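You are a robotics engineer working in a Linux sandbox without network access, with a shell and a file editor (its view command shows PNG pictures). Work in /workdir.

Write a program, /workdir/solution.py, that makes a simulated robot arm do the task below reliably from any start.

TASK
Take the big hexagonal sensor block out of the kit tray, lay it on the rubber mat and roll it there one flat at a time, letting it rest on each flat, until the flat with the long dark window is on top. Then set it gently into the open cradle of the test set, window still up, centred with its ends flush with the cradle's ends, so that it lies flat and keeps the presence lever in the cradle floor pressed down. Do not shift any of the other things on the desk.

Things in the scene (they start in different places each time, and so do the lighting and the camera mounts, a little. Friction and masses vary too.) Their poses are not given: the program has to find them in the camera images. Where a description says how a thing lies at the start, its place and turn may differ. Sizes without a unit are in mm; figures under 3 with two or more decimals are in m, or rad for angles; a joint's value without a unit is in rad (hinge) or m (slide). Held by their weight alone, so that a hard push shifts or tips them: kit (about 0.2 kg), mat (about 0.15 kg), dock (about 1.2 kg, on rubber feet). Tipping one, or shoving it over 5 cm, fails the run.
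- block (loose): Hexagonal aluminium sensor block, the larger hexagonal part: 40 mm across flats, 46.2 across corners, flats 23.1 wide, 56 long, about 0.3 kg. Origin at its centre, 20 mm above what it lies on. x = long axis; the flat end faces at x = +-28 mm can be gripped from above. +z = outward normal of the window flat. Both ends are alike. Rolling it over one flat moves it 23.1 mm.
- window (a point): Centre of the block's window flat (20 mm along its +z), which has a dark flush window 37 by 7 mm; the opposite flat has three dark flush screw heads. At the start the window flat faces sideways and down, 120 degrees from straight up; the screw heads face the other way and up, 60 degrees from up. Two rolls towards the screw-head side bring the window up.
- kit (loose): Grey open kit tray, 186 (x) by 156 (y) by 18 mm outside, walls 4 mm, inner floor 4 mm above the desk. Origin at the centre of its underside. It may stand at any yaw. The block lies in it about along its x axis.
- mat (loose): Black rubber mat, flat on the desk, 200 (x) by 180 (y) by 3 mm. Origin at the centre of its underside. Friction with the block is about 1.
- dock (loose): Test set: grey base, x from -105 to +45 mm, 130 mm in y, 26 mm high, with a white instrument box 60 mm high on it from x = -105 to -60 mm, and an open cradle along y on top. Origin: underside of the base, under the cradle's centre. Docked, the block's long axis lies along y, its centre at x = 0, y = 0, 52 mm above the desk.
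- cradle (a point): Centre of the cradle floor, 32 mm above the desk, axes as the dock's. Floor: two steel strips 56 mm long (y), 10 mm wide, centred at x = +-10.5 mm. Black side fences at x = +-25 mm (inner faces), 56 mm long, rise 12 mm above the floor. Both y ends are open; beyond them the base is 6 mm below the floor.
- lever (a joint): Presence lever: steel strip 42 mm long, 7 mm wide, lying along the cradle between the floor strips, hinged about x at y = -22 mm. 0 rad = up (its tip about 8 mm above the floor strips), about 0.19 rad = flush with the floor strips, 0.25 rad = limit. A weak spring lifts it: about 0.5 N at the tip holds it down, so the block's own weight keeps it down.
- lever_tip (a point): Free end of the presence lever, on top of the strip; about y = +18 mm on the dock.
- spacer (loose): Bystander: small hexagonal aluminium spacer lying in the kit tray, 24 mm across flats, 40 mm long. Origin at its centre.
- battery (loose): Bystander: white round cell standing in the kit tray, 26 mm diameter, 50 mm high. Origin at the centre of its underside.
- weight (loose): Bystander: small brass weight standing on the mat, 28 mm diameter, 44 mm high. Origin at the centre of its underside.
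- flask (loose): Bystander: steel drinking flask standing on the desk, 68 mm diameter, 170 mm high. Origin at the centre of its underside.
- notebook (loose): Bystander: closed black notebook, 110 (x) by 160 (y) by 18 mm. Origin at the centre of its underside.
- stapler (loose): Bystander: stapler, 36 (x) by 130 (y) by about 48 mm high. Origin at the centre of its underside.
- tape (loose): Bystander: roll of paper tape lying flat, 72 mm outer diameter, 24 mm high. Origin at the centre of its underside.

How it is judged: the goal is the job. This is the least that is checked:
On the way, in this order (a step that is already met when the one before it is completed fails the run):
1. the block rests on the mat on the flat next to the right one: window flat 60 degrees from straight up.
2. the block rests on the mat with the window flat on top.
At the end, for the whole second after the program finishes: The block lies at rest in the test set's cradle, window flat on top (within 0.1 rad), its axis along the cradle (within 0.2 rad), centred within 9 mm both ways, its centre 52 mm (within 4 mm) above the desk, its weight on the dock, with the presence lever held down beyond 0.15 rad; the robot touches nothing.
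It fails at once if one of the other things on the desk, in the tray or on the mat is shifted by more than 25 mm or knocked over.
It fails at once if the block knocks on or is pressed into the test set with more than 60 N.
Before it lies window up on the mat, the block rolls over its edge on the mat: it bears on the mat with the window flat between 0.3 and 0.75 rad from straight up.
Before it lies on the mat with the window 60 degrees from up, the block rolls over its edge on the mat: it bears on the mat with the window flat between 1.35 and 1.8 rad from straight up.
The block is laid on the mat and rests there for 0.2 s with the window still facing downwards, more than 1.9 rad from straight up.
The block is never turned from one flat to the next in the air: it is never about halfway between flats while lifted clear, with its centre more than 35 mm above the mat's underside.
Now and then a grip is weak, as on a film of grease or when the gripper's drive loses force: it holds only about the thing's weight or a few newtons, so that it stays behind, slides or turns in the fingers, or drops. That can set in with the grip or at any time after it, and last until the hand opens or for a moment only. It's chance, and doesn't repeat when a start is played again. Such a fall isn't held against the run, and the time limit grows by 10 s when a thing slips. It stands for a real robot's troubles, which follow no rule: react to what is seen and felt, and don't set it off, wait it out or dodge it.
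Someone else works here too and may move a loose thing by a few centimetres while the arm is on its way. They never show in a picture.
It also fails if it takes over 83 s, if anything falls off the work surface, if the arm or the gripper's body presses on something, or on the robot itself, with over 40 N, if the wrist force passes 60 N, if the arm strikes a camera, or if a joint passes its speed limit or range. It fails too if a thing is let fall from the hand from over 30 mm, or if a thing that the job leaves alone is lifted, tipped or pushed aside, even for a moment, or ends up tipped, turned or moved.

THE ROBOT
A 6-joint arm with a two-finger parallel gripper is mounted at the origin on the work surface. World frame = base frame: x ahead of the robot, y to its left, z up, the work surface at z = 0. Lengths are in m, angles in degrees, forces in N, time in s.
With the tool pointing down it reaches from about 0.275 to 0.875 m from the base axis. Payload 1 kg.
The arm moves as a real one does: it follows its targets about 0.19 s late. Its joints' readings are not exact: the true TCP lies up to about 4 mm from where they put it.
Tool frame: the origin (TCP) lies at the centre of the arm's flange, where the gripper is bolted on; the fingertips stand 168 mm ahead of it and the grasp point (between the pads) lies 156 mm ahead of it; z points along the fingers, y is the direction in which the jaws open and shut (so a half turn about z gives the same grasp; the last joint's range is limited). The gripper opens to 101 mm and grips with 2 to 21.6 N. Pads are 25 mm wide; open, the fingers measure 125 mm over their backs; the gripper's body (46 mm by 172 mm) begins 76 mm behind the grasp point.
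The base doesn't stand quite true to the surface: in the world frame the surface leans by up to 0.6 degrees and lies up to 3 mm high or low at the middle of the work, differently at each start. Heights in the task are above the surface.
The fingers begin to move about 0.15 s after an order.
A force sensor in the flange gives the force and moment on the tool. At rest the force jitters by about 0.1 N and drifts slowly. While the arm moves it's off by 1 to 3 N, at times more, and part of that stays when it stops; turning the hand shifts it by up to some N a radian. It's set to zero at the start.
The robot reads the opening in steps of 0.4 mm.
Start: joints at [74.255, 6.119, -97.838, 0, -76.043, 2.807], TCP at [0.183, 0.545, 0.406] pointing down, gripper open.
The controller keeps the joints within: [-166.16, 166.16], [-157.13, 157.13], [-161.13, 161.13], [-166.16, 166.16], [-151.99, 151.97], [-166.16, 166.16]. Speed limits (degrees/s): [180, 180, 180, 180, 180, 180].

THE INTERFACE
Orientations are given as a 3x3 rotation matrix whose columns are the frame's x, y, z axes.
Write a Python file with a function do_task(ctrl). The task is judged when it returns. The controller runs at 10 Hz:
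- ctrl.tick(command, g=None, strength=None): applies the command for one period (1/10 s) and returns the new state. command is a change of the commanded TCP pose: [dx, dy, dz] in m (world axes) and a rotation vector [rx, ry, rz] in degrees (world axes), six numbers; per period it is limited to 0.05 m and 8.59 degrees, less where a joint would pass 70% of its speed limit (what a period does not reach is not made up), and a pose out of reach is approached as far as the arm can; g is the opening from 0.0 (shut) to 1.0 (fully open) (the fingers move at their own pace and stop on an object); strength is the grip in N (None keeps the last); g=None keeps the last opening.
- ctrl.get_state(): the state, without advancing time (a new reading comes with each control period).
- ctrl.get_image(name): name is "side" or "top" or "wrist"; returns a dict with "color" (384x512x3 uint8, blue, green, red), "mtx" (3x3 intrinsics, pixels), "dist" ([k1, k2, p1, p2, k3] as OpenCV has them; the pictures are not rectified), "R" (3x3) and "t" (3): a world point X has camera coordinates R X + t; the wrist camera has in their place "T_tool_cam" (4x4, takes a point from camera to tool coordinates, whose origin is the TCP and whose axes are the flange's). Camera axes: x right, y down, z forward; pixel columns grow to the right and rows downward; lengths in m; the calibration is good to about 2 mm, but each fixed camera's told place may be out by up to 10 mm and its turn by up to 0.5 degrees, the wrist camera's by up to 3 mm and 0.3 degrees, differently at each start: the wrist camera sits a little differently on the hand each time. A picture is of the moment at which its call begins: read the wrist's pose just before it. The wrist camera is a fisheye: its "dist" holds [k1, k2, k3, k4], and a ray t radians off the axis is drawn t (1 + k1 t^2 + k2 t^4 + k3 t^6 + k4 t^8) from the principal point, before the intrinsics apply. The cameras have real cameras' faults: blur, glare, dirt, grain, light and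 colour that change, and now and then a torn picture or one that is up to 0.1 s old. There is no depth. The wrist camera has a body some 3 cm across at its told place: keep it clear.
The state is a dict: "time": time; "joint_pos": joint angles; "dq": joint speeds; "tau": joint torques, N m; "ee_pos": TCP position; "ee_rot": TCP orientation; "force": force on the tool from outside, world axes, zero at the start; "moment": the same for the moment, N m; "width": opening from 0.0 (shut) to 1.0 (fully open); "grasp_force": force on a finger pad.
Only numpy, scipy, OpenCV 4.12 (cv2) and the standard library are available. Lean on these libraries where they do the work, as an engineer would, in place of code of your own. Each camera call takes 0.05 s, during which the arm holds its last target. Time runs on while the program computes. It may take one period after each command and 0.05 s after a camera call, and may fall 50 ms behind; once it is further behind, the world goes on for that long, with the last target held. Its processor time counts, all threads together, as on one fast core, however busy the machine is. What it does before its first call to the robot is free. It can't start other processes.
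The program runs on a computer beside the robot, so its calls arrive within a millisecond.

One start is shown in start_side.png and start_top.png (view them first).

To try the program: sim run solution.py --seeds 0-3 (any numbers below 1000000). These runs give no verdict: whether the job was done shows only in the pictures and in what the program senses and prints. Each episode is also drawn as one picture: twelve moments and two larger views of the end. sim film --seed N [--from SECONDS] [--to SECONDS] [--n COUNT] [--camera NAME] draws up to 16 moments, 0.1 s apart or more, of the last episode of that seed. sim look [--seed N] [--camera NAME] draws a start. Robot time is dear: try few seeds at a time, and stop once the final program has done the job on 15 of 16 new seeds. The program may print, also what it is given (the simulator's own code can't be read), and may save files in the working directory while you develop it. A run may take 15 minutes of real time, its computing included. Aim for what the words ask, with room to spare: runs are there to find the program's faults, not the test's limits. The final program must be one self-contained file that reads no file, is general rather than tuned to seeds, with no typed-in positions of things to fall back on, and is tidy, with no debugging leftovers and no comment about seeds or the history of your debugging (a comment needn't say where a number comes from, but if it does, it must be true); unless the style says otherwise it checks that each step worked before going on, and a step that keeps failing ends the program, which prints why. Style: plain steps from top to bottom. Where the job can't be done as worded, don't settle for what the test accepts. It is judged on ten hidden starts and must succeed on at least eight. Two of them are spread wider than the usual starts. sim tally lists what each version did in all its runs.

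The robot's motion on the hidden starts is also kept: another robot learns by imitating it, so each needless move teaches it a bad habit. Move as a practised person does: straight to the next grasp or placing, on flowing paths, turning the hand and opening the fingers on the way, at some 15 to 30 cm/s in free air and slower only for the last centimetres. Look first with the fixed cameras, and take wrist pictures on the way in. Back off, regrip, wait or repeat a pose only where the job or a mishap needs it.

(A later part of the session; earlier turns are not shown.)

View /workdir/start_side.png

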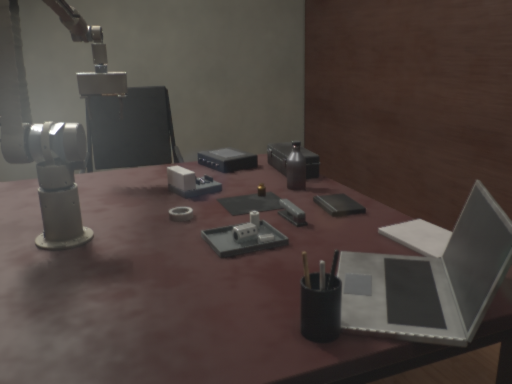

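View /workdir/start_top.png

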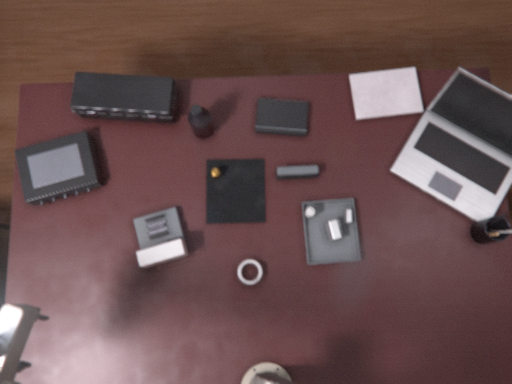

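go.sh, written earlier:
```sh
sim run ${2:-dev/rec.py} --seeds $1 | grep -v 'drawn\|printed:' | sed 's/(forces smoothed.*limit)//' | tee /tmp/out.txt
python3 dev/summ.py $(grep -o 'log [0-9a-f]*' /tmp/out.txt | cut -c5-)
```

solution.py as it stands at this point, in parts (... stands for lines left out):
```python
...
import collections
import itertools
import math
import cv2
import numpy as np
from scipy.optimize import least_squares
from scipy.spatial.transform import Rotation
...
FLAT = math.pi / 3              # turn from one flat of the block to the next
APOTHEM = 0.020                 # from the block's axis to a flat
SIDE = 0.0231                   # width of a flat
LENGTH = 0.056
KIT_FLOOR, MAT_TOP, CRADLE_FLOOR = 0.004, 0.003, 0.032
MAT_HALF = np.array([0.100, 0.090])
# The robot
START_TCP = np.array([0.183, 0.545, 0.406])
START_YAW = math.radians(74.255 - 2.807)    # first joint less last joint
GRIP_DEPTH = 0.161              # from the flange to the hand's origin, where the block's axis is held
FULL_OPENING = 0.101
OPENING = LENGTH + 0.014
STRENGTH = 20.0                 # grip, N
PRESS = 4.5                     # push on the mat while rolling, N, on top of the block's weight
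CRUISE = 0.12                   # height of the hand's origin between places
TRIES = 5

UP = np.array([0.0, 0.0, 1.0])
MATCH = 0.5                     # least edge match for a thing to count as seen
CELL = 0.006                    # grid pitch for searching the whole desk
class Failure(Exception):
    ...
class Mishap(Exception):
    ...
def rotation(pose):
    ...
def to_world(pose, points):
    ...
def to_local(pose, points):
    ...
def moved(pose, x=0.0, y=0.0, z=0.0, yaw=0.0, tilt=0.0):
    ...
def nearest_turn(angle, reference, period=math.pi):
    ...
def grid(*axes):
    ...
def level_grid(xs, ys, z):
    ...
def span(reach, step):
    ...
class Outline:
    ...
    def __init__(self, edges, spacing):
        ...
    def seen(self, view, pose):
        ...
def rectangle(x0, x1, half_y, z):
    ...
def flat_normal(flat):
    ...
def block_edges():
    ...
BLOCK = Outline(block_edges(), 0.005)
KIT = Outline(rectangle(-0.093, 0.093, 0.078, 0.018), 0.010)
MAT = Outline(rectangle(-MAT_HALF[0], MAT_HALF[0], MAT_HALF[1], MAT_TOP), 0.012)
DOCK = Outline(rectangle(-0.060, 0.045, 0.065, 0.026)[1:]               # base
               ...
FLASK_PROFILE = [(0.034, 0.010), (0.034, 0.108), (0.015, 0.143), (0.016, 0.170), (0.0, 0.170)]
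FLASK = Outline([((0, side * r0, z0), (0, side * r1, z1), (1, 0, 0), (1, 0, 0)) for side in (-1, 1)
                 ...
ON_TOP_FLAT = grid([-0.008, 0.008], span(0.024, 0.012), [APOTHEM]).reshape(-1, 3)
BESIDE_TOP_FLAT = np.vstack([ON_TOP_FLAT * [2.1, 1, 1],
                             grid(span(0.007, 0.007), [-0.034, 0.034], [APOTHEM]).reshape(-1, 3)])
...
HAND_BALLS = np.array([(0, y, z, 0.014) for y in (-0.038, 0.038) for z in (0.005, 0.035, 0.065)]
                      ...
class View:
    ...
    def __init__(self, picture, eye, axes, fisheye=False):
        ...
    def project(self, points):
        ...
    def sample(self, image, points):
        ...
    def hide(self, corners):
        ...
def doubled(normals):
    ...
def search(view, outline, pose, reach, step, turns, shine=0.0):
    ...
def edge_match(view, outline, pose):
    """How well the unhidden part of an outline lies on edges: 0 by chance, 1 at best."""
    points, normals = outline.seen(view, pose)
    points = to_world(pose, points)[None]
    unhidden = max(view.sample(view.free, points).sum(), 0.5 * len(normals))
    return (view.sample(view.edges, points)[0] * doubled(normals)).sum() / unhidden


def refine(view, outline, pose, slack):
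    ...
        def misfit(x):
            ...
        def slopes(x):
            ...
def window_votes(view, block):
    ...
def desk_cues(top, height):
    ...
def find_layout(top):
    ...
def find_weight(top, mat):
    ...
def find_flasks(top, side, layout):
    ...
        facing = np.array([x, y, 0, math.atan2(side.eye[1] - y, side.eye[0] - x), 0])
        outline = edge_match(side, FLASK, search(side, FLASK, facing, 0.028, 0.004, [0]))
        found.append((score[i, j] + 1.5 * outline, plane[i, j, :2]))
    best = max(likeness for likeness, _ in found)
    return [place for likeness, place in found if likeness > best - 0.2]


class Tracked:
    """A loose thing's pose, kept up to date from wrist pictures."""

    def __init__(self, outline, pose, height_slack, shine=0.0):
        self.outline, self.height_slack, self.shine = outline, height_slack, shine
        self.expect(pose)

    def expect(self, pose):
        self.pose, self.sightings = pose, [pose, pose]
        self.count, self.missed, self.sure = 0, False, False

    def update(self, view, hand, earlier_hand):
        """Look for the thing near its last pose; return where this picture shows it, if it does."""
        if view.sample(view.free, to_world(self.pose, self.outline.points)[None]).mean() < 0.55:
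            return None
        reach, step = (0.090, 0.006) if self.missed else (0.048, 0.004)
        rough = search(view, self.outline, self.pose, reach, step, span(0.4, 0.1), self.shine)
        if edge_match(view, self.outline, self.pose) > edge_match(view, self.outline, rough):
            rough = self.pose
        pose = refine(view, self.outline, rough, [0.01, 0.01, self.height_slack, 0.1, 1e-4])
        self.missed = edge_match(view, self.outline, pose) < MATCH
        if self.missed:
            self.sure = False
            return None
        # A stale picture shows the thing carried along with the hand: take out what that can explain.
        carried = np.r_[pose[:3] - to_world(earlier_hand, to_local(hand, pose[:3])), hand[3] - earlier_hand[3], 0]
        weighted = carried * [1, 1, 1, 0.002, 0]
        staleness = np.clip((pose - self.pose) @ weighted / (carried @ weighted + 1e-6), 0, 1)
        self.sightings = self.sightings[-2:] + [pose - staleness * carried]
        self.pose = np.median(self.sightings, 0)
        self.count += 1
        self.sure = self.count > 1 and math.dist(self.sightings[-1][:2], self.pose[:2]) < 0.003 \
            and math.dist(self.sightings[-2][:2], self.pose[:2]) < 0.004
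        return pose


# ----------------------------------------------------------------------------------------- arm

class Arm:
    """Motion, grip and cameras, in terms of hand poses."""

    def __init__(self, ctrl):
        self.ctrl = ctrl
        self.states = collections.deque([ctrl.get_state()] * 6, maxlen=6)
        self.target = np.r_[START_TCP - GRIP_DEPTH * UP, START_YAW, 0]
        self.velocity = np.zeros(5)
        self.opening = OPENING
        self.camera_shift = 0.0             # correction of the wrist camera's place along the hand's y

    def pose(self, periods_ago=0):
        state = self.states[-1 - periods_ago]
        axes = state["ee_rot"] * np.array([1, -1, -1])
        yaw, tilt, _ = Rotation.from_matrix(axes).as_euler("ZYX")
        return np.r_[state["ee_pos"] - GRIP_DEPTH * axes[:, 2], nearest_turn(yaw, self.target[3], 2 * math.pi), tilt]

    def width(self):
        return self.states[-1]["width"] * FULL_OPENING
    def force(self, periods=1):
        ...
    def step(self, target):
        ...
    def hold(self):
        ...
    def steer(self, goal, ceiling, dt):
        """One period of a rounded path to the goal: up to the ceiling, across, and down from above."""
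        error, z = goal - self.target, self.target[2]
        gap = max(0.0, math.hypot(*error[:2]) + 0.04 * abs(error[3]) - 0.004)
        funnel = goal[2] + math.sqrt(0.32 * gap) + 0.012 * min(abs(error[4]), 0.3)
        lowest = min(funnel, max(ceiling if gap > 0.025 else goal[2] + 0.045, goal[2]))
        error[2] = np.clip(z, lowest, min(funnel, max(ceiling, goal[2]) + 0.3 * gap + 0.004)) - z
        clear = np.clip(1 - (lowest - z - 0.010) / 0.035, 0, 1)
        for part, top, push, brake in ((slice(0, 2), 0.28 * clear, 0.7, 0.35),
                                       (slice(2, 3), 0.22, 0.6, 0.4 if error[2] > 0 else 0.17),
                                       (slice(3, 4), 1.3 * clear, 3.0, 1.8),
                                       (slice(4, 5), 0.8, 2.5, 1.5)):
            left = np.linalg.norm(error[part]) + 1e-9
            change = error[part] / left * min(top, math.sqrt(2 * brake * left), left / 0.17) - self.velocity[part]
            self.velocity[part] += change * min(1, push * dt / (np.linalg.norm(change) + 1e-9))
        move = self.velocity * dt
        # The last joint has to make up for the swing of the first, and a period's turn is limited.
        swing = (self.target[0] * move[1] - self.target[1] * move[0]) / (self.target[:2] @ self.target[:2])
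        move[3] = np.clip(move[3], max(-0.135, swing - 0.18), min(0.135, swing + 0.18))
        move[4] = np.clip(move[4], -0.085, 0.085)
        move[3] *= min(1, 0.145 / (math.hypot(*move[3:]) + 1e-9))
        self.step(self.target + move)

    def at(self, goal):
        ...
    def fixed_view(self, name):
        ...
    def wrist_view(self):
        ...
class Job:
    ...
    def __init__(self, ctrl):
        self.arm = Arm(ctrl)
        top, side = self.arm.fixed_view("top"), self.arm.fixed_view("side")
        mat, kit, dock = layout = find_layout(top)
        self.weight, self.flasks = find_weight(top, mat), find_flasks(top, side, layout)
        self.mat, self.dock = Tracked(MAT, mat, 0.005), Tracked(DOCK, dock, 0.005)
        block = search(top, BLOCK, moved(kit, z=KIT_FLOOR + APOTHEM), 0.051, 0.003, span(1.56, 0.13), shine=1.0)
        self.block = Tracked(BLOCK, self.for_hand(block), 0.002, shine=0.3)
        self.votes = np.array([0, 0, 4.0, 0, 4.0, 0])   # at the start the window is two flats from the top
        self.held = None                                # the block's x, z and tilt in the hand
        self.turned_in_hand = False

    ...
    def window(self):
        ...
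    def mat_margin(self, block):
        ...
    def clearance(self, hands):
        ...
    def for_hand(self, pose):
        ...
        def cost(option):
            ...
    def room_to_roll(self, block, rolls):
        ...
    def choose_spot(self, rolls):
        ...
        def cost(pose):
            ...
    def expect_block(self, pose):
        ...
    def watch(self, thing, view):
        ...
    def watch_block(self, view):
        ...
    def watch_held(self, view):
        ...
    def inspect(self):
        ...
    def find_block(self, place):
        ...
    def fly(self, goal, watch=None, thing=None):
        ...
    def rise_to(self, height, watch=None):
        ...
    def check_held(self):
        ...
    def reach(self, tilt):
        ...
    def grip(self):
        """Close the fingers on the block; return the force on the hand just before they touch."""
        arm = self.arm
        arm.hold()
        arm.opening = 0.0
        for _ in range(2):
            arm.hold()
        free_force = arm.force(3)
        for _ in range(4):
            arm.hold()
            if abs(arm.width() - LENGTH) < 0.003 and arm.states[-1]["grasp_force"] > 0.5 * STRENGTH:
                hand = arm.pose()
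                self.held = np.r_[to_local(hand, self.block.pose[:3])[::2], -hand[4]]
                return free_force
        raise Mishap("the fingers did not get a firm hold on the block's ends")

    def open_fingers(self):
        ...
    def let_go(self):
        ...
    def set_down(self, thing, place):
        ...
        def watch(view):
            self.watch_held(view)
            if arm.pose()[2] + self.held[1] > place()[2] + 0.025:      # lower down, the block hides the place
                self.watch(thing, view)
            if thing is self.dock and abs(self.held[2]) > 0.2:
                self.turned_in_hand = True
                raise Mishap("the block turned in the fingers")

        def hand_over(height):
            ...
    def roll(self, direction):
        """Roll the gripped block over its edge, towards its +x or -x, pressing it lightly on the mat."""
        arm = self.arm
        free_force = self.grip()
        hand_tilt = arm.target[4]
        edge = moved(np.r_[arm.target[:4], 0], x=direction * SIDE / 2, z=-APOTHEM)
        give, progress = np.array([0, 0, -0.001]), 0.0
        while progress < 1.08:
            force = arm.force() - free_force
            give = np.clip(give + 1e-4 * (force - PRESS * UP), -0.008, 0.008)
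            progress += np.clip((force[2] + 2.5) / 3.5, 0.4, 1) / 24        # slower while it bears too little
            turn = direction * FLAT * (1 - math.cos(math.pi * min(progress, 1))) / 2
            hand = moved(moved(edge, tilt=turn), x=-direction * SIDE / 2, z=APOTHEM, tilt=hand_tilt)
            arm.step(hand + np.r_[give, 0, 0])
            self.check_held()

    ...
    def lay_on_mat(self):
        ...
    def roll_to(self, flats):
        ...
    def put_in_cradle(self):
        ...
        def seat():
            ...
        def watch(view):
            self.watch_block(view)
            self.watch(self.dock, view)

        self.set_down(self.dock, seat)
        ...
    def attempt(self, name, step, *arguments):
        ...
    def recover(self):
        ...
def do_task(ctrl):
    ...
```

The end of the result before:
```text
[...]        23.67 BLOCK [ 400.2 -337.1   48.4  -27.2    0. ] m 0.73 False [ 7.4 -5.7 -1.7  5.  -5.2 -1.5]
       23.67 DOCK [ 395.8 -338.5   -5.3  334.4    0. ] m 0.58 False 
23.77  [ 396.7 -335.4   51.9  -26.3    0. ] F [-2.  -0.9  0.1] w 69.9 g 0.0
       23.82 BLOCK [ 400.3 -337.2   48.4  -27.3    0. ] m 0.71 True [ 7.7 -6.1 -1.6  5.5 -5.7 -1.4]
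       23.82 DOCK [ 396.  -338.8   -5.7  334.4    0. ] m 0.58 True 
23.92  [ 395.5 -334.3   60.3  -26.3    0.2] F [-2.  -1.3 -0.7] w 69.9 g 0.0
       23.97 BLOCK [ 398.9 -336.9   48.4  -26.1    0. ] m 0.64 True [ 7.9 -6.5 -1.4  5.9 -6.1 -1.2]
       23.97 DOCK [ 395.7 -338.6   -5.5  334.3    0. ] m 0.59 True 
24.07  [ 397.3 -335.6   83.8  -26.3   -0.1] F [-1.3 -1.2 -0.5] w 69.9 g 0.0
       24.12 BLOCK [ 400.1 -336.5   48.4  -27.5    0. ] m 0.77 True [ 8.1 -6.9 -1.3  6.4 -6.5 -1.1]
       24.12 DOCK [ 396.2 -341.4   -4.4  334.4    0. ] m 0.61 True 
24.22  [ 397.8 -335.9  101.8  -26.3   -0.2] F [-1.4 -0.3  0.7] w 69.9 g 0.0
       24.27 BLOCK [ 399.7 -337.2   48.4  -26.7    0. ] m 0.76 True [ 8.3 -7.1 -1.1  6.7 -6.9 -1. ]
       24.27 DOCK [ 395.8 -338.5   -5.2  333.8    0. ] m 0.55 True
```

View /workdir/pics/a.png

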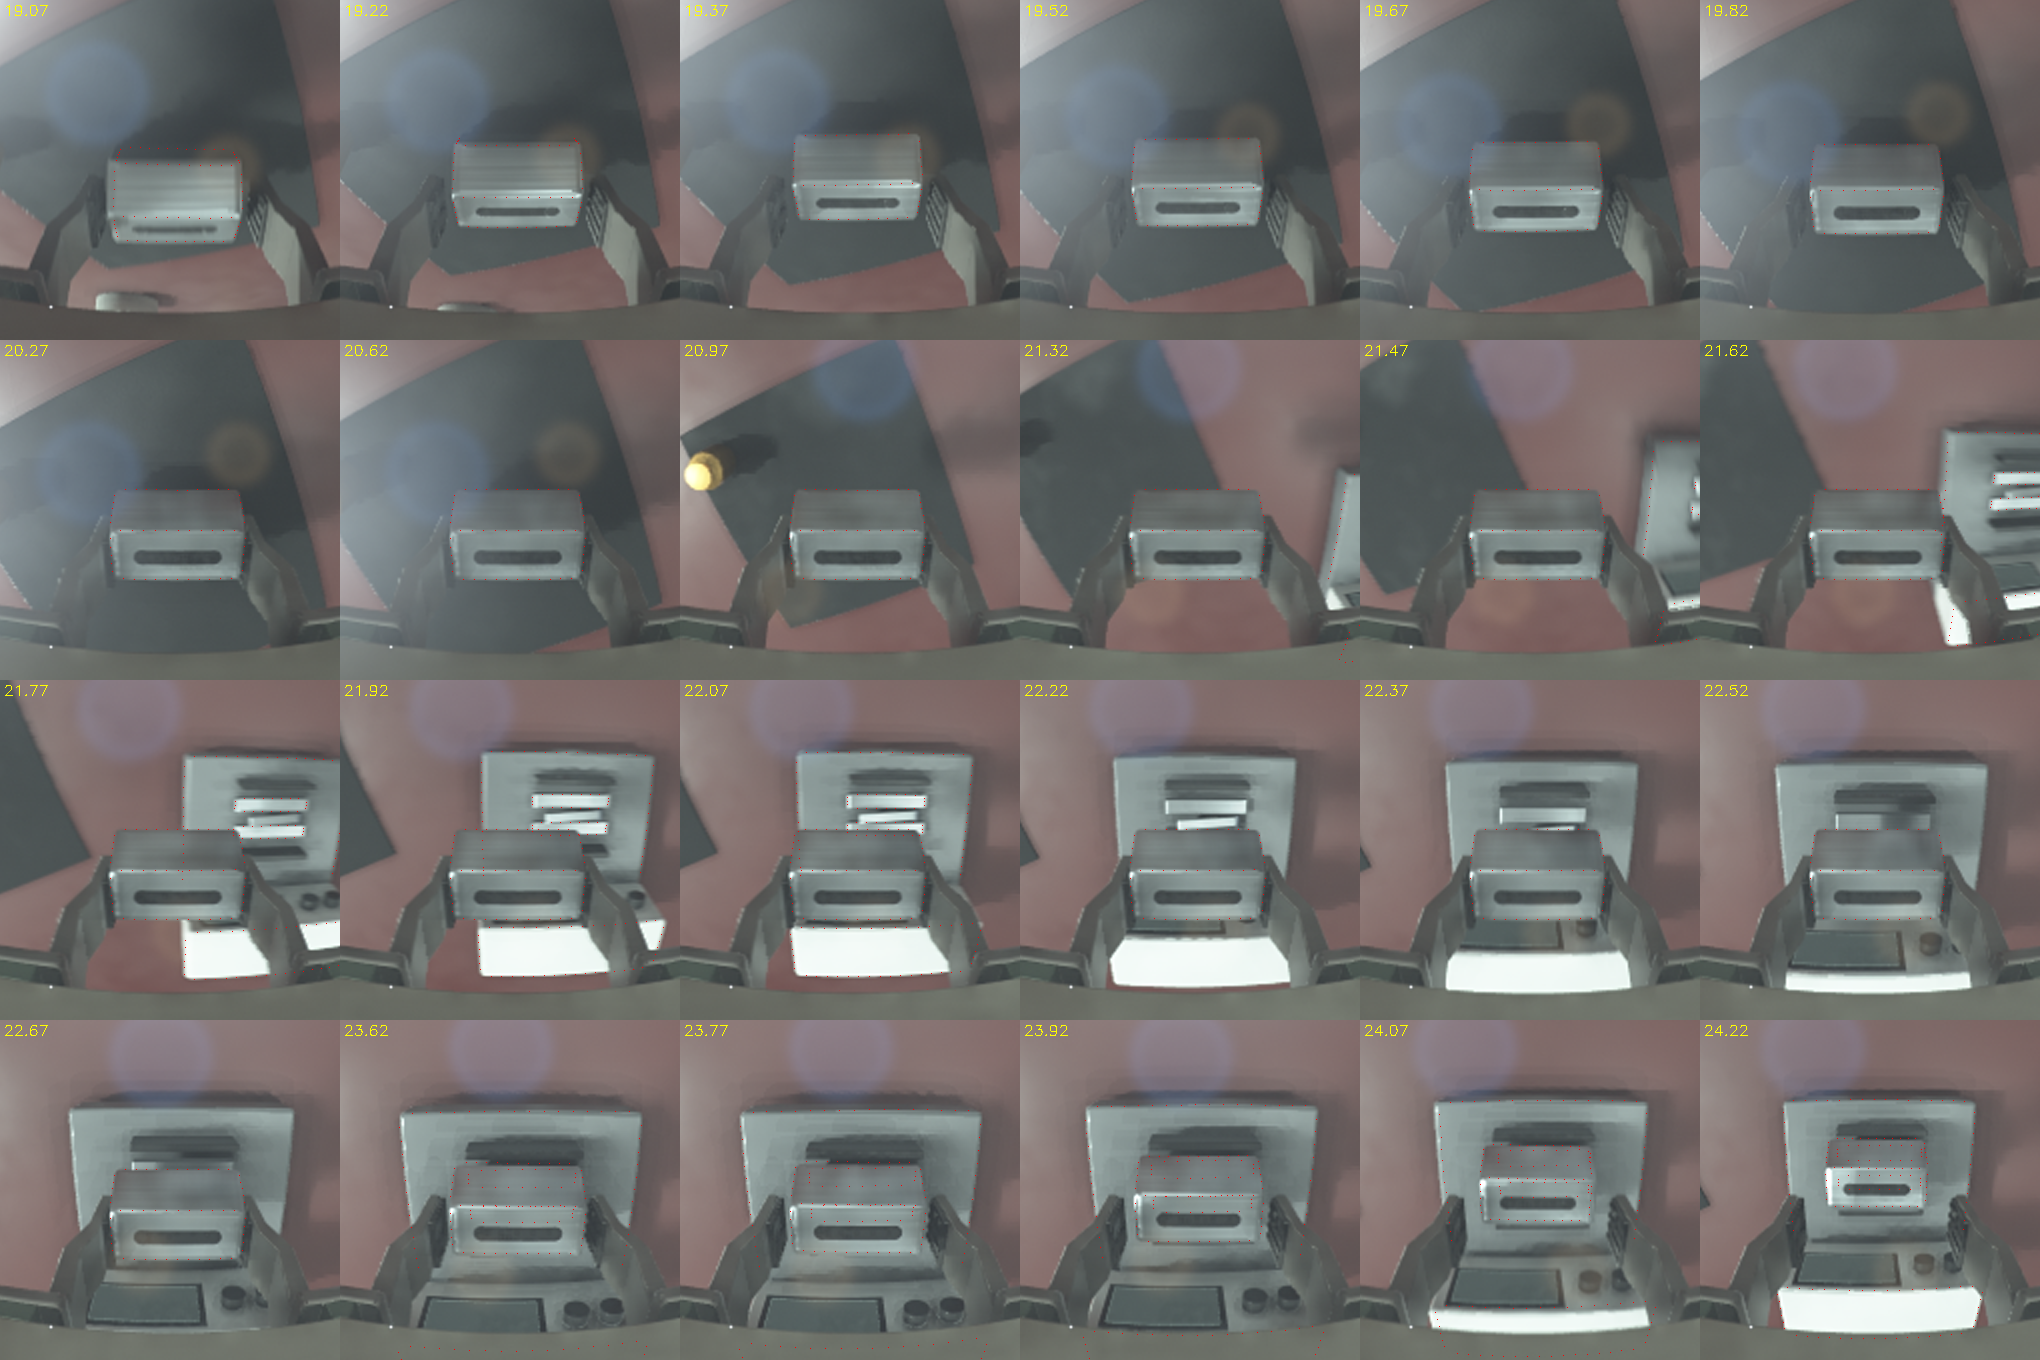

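```bash
cd /workdir; python3 - <<'E'
s=open('solution.py').read()
a=s.index('class Tracked:'); b=s.index('# ----------------------------------------------------------------------------------------- arm')
s=s[:a]+'''class Tracked:
    """A loose thing's pose, kept up to date from wrist pictures."""

    METRIC = np.array([1, 1, 0.5, 0.04, 0])     # turns a difference of poses into a distance

    def __init__(self, outline, pose, height_slack):
        self.outline, self.height_slack = outline, height_slack
        self.expect(pose)

    def expect(self, pose):
        self.pose, self.level = pose, pose[2]
        self.sightings = [(pose, np.zeros(5))] * 2
        self.count, self.missed, self.sure = 0, False, False

    def update(self, view, hand, earlier_hand):
        """Look for the thing near its last pose; return where this picture shows it, if it does."""
        is_block = self.outline is BLOCK
        if view.sample(view.free, to_world(self.pose, self.outline.points)[None]).mean() < (0.6 if is_block else 0.35):
            return None
        last = np.r_[self.pose[:2], self.level, self.pose[3:]] if is_block else self.pose
        reach, step = (0.090, 0.006) if self.missed else (0.048, 0.004)
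        rough = search(view, self.outline, last, reach, step, span(0.4, 0.1), shine=0.3 * is_block)
        if edge_match(view, self.outline, last) > edge_match(view, self.outline, rough):
            rough = last
        pose = refine(view, self.outline, rough, [0.01, 0.01, self.height_slack, 0.1, 1e-4])
        self.missed = edge_match(view, self.outline, pose) < MATCH
        if self.missed:
            return None
        # A stale picture shows the thing carried along with the hand; a block, slid back onto its level.
        carried = pose[:3] - to_world(earlier_hand, to_local(hand, pose[:3]))
        if is_block:
            carried -= (pose[:3] - view.eye) * carried[2] / (pose[2] - view.eye[2])
        self.sightings = self.sightings[-3:] + [(pose, np.r_[carried, hand[3] - earlier_hand[3], 0])]
        self.count += 1
        self.choose_pose()
        return pose

    def choose_pose(self):
        """Believe the sighting that best explains the others, allowing for stale and torn pictures."""
        poses, carried = map(np.array, zip(*self.sightings))
        recency = 0.8 ** np.arange(len(poses))[::-1]
        apart, carried = (poses[None] - poses[:, None]) * self.METRIC, carried * self.METRIC
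        staleness = np.clip((apart * carried).sum(2) / ((carried ** 2).sum(1) + 1e-9), 0, 1)
        distance = np.linalg.norm(apart, axis=2)
        unexplained = np.linalg.norm(apart - staleness[..., None] * carried, axis=2)
        best = ((np.minimum(unexplained, 0.005) + 0.1 * np.minimum(distance, 0.005)) @ recency).argmin()
        self.pose = np.average(poses, 0, recency * (distance[best] < 0.002))
        self.sure = (unexplained[best, -min(self.count, 3):] < 0.003).sum() >= 2


'''+s[b:]
s=s.replace("Tracked(BLOCK, self.for_hand(block), 0.002, shine=0.3)","Tracked(BLOCK, self.for_hand(block), 0.002)")
s=s.replace("0.5 * len(normals))","0.4 * len(normals))")
s=s.replace('''        gap = max(0.0, math.hypot(*error[:2]) + 0.04 * abs(error[3]) - 0.004)
        funnel = goal[2] + math.sqrt(0.32 * gap) + 0.012 * min(abs(error[4]), 0.3)
''','''        gap = max(0.0, math.hypot(*error[:2]) + 0.04 * abs(error[3]) - (0.012 if abs(error[2]) < 0.012 else 0.004))
        tilting = 0.012 * np.clip(abs(error[4]) - 0.15, 0, 0.25)      # keeps the fingertips off the mat
        funnel = goal[2] + math.sqrt(0.32 * gap) + tilting
''')
s=s.replace('''                self.held = np.r_[to_local(hand, self.block.pose[:3])[::2], -hand[4]]
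                return free_force''','''                self.held = np.r_[to_local(hand, self.block.pose[:3])[::2], -hand[4]]
                return free_force''')
s=s.replace('''        hand_tilt = arm.target[4]
        edge = moved(np.r_[arm.target[:4], 0], x=direction * SIDE / 2, z=-APOTHEM)
''','''        edge = moved(np.r_[self.block.pose[:3], arm.target[3], 0], x=direction * SIDE / 2, z=-APOTHEM)
        from_edge, hand_tilt = to_local(edge, arm.pose()[:3]), arm.target[4]
''').replace("hand = moved(moved(edge, tilt=turn), x=-direction * SIDE / 2, z=APOTHEM, tilt=hand_tilt)","hand = moved(moved(edge, tilt=turn), *from_edge, tilt=hand_tilt)")
s=s.replace("PRESS = 4.5 ","PRESS = 5.0 ").replace("place()[2] + 0.025: ","place()[2] + 0.030: ")
s=s.replace('''            self.watch_block(view)
            self.watch(self.dock, view)
''','''            self.watch_block(view)
            view.hide(to_world(self.block.pose, 1.1 * BLOCK.points))
            self.watch(self.dock, view)
''')
open('solution.py','w').write(s)
E
time bash dev/go.sh 4-11
```

View /workdir/pics/ends.png

```text
seed 4: ran (83.66 s, 1.36 s of it while the program computed)
  peaks : {'wrist_N': 11.55, 'joint_speed': 0.42}
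    While trying to set the block into the cradle: the window is not on top.
    While trying to set the block into the cradle: the window is not on top.
    While trying to set the block into the cradle: the window is not on top.
    While trying to set the block into the cradle: the window is not on top.
    Stopped: could not set the block into the cradle: the window is not on top.
    log 045b end 82.08
seed 5: ran (26.77 s, 0.57 s of it while the program computed)
  peaks : {'wrist_N': 8.94, 'joint_speed': 0.39}
    The block lies in the cradle, window up.
    log 27d4 end 25.32
seed 6: ran (26.33 s, 0.53 s of it while the program computed)
  peaks : {'wrist_N': 6.0, 'joint_speed': 0.39}
    The block lies in the cradle, window up.
    log 418a end 24.88
seed 7: ran (26.9 s, 0.55 s of it while the program computed)
  peaks : {'wrist_N': 8.54, 'joint_speed': 0.29}
    The block lies in the cradle, window up.
    log ee70 end 25.45
seed 8: ran (25.82 s, 0.52 s of it while the program computed)
  peaks : {'wrist_N': 11.36, 'joint_speed': 0.25}; upsets: ['dock was moved 16 mm at 12.7 s']
    The block lies in the cradle, window up.
    log dfa2 end 24.37
seed 9: ran (27.28 s, 0.53 s of it while the program computed)
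  peaks : {'wrist_N': 7.17, 'joint_speed': 0.5}; upsets: ['dock was moved 22 mm at 23.2 s']
    The block lies in the cradle, window up.
    log c48d end 25.83
seed 10: ran (25.8 s, 0.55 s of it while the program computed)
  peaks : {'wrist_N': 8.84, 'joint_speed': 0.37}
    The block lies in the cradle, window up.
    log e4f7 end 24.35
seed 11: ran (34.42 s, 0.87 s of it while the program computed)
  peaks : {'wrist_N': 6.7, 'joint_speed': 0.52}
    While trying to set the block into the cradle: the block does not lie squarely in the cradle.
    The block lies in the cradle, window up.
    log b11e end 32.97
8 run
# 045b grip@3.7 let_go@7.3 grip@8.9 let_go@12.6 grip@15.3 let_go@18.5 recover@20.2 grip@21.3 let_go@24.2 grip@25.8 let_go@29.0 grip@33.7 let_go@36.7 recover@38.4 grip@40.4 let_go@43.6 grip@48.3 let_go@51.3 recover@53.0 grip@55.0 let_go@58.2 grip@62.9 let_go@65.9 recover@67.5 grip@69.5 let_go@72.7 grip@77.4 let_go@80.4
  roll r0.51 t+29 N: 2 3 5 4 4 3 2 3 3 3 3 4 3 3 4 4 4 3 2 3 2 1 1 2 5 10 11 10 6 4 4 8 10 | shear 4.8 J5 -15 J3 -140
  roll r0.49 t+30 N: 2 3 4 6 7 8 9 8 7 6 6 6 6 5 4 4 4 4 4 4 6 6 7 6 5 7 11 12 | shear 4.9 J5 -16 J3 -143
  roll r0.53 t+29 N: 2 3 5 7 8 9 9 8 7 7 6 5 5 4 4 4 4 3 3 3 5 6 7 7 6 8 9 9 | shear 3.9 J5 -14 J3 -138
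  roll r0.50 t-30 N: 8 9 7 7 8 8 9 10 10 10 10 9 10 11 12 12 12 12 12 12 11 12 12 12 11 10 | shear 3.3 J5 -16 J3 -138
  roll r0.53 t+29 N: 2 3 5 7 8 9 8 8 7 7 8 7 6 6 5 4 4 5 5 5 5 5 6 6 6 7 6 7 | shear 3.0 J5 -14 J3 -139
  roll r0.50 t-30 N: 8 9 7 6 8 9 10 10 9 10 10 10 11 11 12 11 11 12 11 12 12 11 12 11 11 10 | shear 3.6 J5 -16 J3 -138
  roll r0.52 t+29 N: 2 3 4 7 9 9 9 9 8 6 6 6 5 5 4 4 4 5 4 4 5 5 6 7 7 7 8 8 | shear 3.1 J5 -14 J3 -139
  roll r0.50 t-30 N: 8 10 8 7 6 8 10 9 10 10 10 10 11 11 11 12 11 11 12 13 12 12 11 11 11 10 | shear 3.8 J5 -16 J3 -138
  roll r0.52 t+29 N: 2 3 4 7 9 9 9 9 7 7 7 6 6 5 4 3 4 3 4 5 6 6 6 6 5 6 11 13 | shear 5.1 J5 -14 J3 -139
  roll r0.50 t-30 N: 8 8 7 7 8 9 10 10 9 9 10 10 11 11 12 11 12 13 12 12 12 12 11 11 11 11 | shear 3.8 J5 -16 J3 -139
  BLOCK n255 med 0.89 low 0  MAT n17 med 0.90 low 0  held min 0.47 shift 0.5
# 27d4 grip@5.3 let_go@8.7 grip@10.3 let_go@13.4 grip@16.0 let_go@19.1 grip@20.7 let_go@24.4
  roll r0.47 t-30 N: 8 11 9 7 5 5 8 9 11 11 10 9 9 9 10 9 10 10 10 10 10 10 10 9 9 9 9 | shear 4.7 J5 -15 J3 -146
  roll r0.50 t-30 N: 11 7 3 4 6 8 10 11 10 9 8 8 8 8 8 9 10 10 10 11 10 10 10 10 10 10 10 | shear 4.6 J5 -15 J3 -142
  BLOCK n51 med 0.82 low 3  MAT n10 med 0.87 low 0  DOCK n10 med 0.85 low 0  held min 0.68 shift 1.2
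  end offset [ 2.2  2.5 52. ] 0.3
# 418a grip@3.5 let_go@8.2 grip@9.8 let_go@12.9 grip@15.5 let_go@18.6 grip@20.2 let_go@23.9
  roll r0.69 t+29 N: 3 3 5 6 7 8 7 8 8 7 7 7 7 7 6 7 7 7 7 7 7 7 7 7 7 8 9 | shear 1.7 J5 -17 J3 -117
  roll r0.67 t+29 N: 2 3 5 6 7 8 7 8 7 7 6 7 7 6 7 6 5 5 7 7 7 7 8 7 7 8 11 | shear 3.2 J5 -16 J3 -120
  BLOCK n52 med 0.77 low 4  MAT n9 med 0.66 low 0  DOCK n9 med 0.84 low 0  held min 0.40 shift 1.7
  end offset [ 1.9 -0.4 52. ] 0.7
# ee70 grip@5.2 let_go@9.0 grip@10.6 let_go@13.6 grip@16.1 let_go@19.1 grip@20.8 let_go@24.6
  roll r0.64 t-30 N: 4 6 8 9 9 10 9 8 9 8 8 9 9 10 10 9 10 10 11 10 10 10 11 10 11 10 | shear 3.3 J5 -17 J3 -119
  roll r0.67 t-30 N: 7 7 8 9 8 9 9 9 9 9 9 10 9 10 11 10 11 11 10 11 10 11 11 11 9 9 | shear 3.4 J5 -18 J3 -115
  BLOCK n50 med 0.86 low 0  MAT n10 med 0.89 low 0  DOCK n9 med 0.86 low 0  held min 0.58 shift -0.2
  end offset [ 0.1  0.9 52. ] -0.5
# dfa2 grip@3.2 let_go@7.7 grip@9.3 let_go@12.6 grip@15.1 let_go@18.6 grip@20.3 let_go@23.4
  roll r0.54 t+29 N: 2 3 5 7 8 9 8 8 8 7 5 4 5 3 3 3 3 3 5 5 7 6 5 4 3 3 9 9 8 | shear 4.3 J5 -12 J3 -139
  roll r0.51 t+29 N: 2 2 4 6 7 9 9 8 7 7 6 5 5 4 4 2 2 1 2 4 5 7 7 5 3 0 0 4 10 10 8 | shear 5.3 J5 -12 J3 -142
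  BLOCK n51 med 0.84 low 0  MAT n9 med 0.95 low 0  DOCK n8 med 0.85 low 0  held min 0.83 shift -0.3
  end offset [ 0.4 -0.9 52. ] -1.0
# c48d grip@5.3 let_go@9.4 grip@11.0 let_go@14.1 grip@16.7 let_go@19.8 grip@21.4 let_go@24.9
  roll r0.44 t+29 N: 3 4 5 8 8 9 9 8 7 7 6 6 5 5 6 5 6 6 7 7 7 7 7 8 8 9 9 | shear 2.0 J5 -43 J3 -135
  roll r0.43 t+29 N: 3 3 5 8 10 10 10 8 8 7 6 6 6 5 5 5 6 7 7 8 7 7 7 8 8 10 11 | shear 2.0 J5 -45 J3 -136
  BLOCK n52 med 0.73 low 1  MAT n9 med 0.86 low 0  DOCK n11 med 0.93 low 0  held min 0.59 shift 1.1
  end offset [ 0.1  0.4 52. ] 0.5
# e4f7 grip@3.4 let_go@7.2 grip@8.8 let_go@11.9 grip@14.4 let_go@17.6 grip@19.2 let_go@23.4
  roll r0.61 t-30 N: 6 7 9 9 9 9 9 9 9 9 10 10 10 11 11 13 12 12 13 12 12 12 13 12 12 11 10 | shear 4.1 J5 -17 J3 -125
  roll r0.64 t-30 N: 9 7 7 7 8 9 9 10 11 10 10 11 11 11 11 11 12 12 12 13 12 11 12 12 11 10 9 | shear 3.4 J5 -17 J3 -122
  BLOCK n51 med 0.89 low 0  MAT n9 med 0.93 low 0  DOCK n6 med 0.96 low 0  held min 0.78 shift -0.9
  end offset [ 2.  -0.4 52. ] -0.3
# b11e grip@5.5 let_go@9.0 grip@10.6 let_go@13.6 grip@16.5 let_go@19.5 grip@21.3 let_go@25.5 recover@26.4 grip@28.3 let_go@32.0
  roll r0.57 t-29 N: 4 5 7 7 9 10 9 9 9 9 10 10 9 9 10 10 10 10 11 11 11 11 10 10 10 10 | shear 3.1 J5 -52 J3 -108
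  roll r0.57 t-29 N: 5 6 7 8 9 9 9 9 9 9 10 9 8 9 10 10 11 11 11 12 11 11 11 11 10 10 | shear 3.1 J5 -51 J3 -108
  BLOCK n68 med 0.80 low 4  MAT n10 med 0.85 low 0  DOCK n17 med 0.91 low 0  held min 0.58 shift 0.7
  end offset [ 1.7 -0.4 52. ] -0.0

real	2m41.390s
user	0m1.432s
sys	0m0.361s
```

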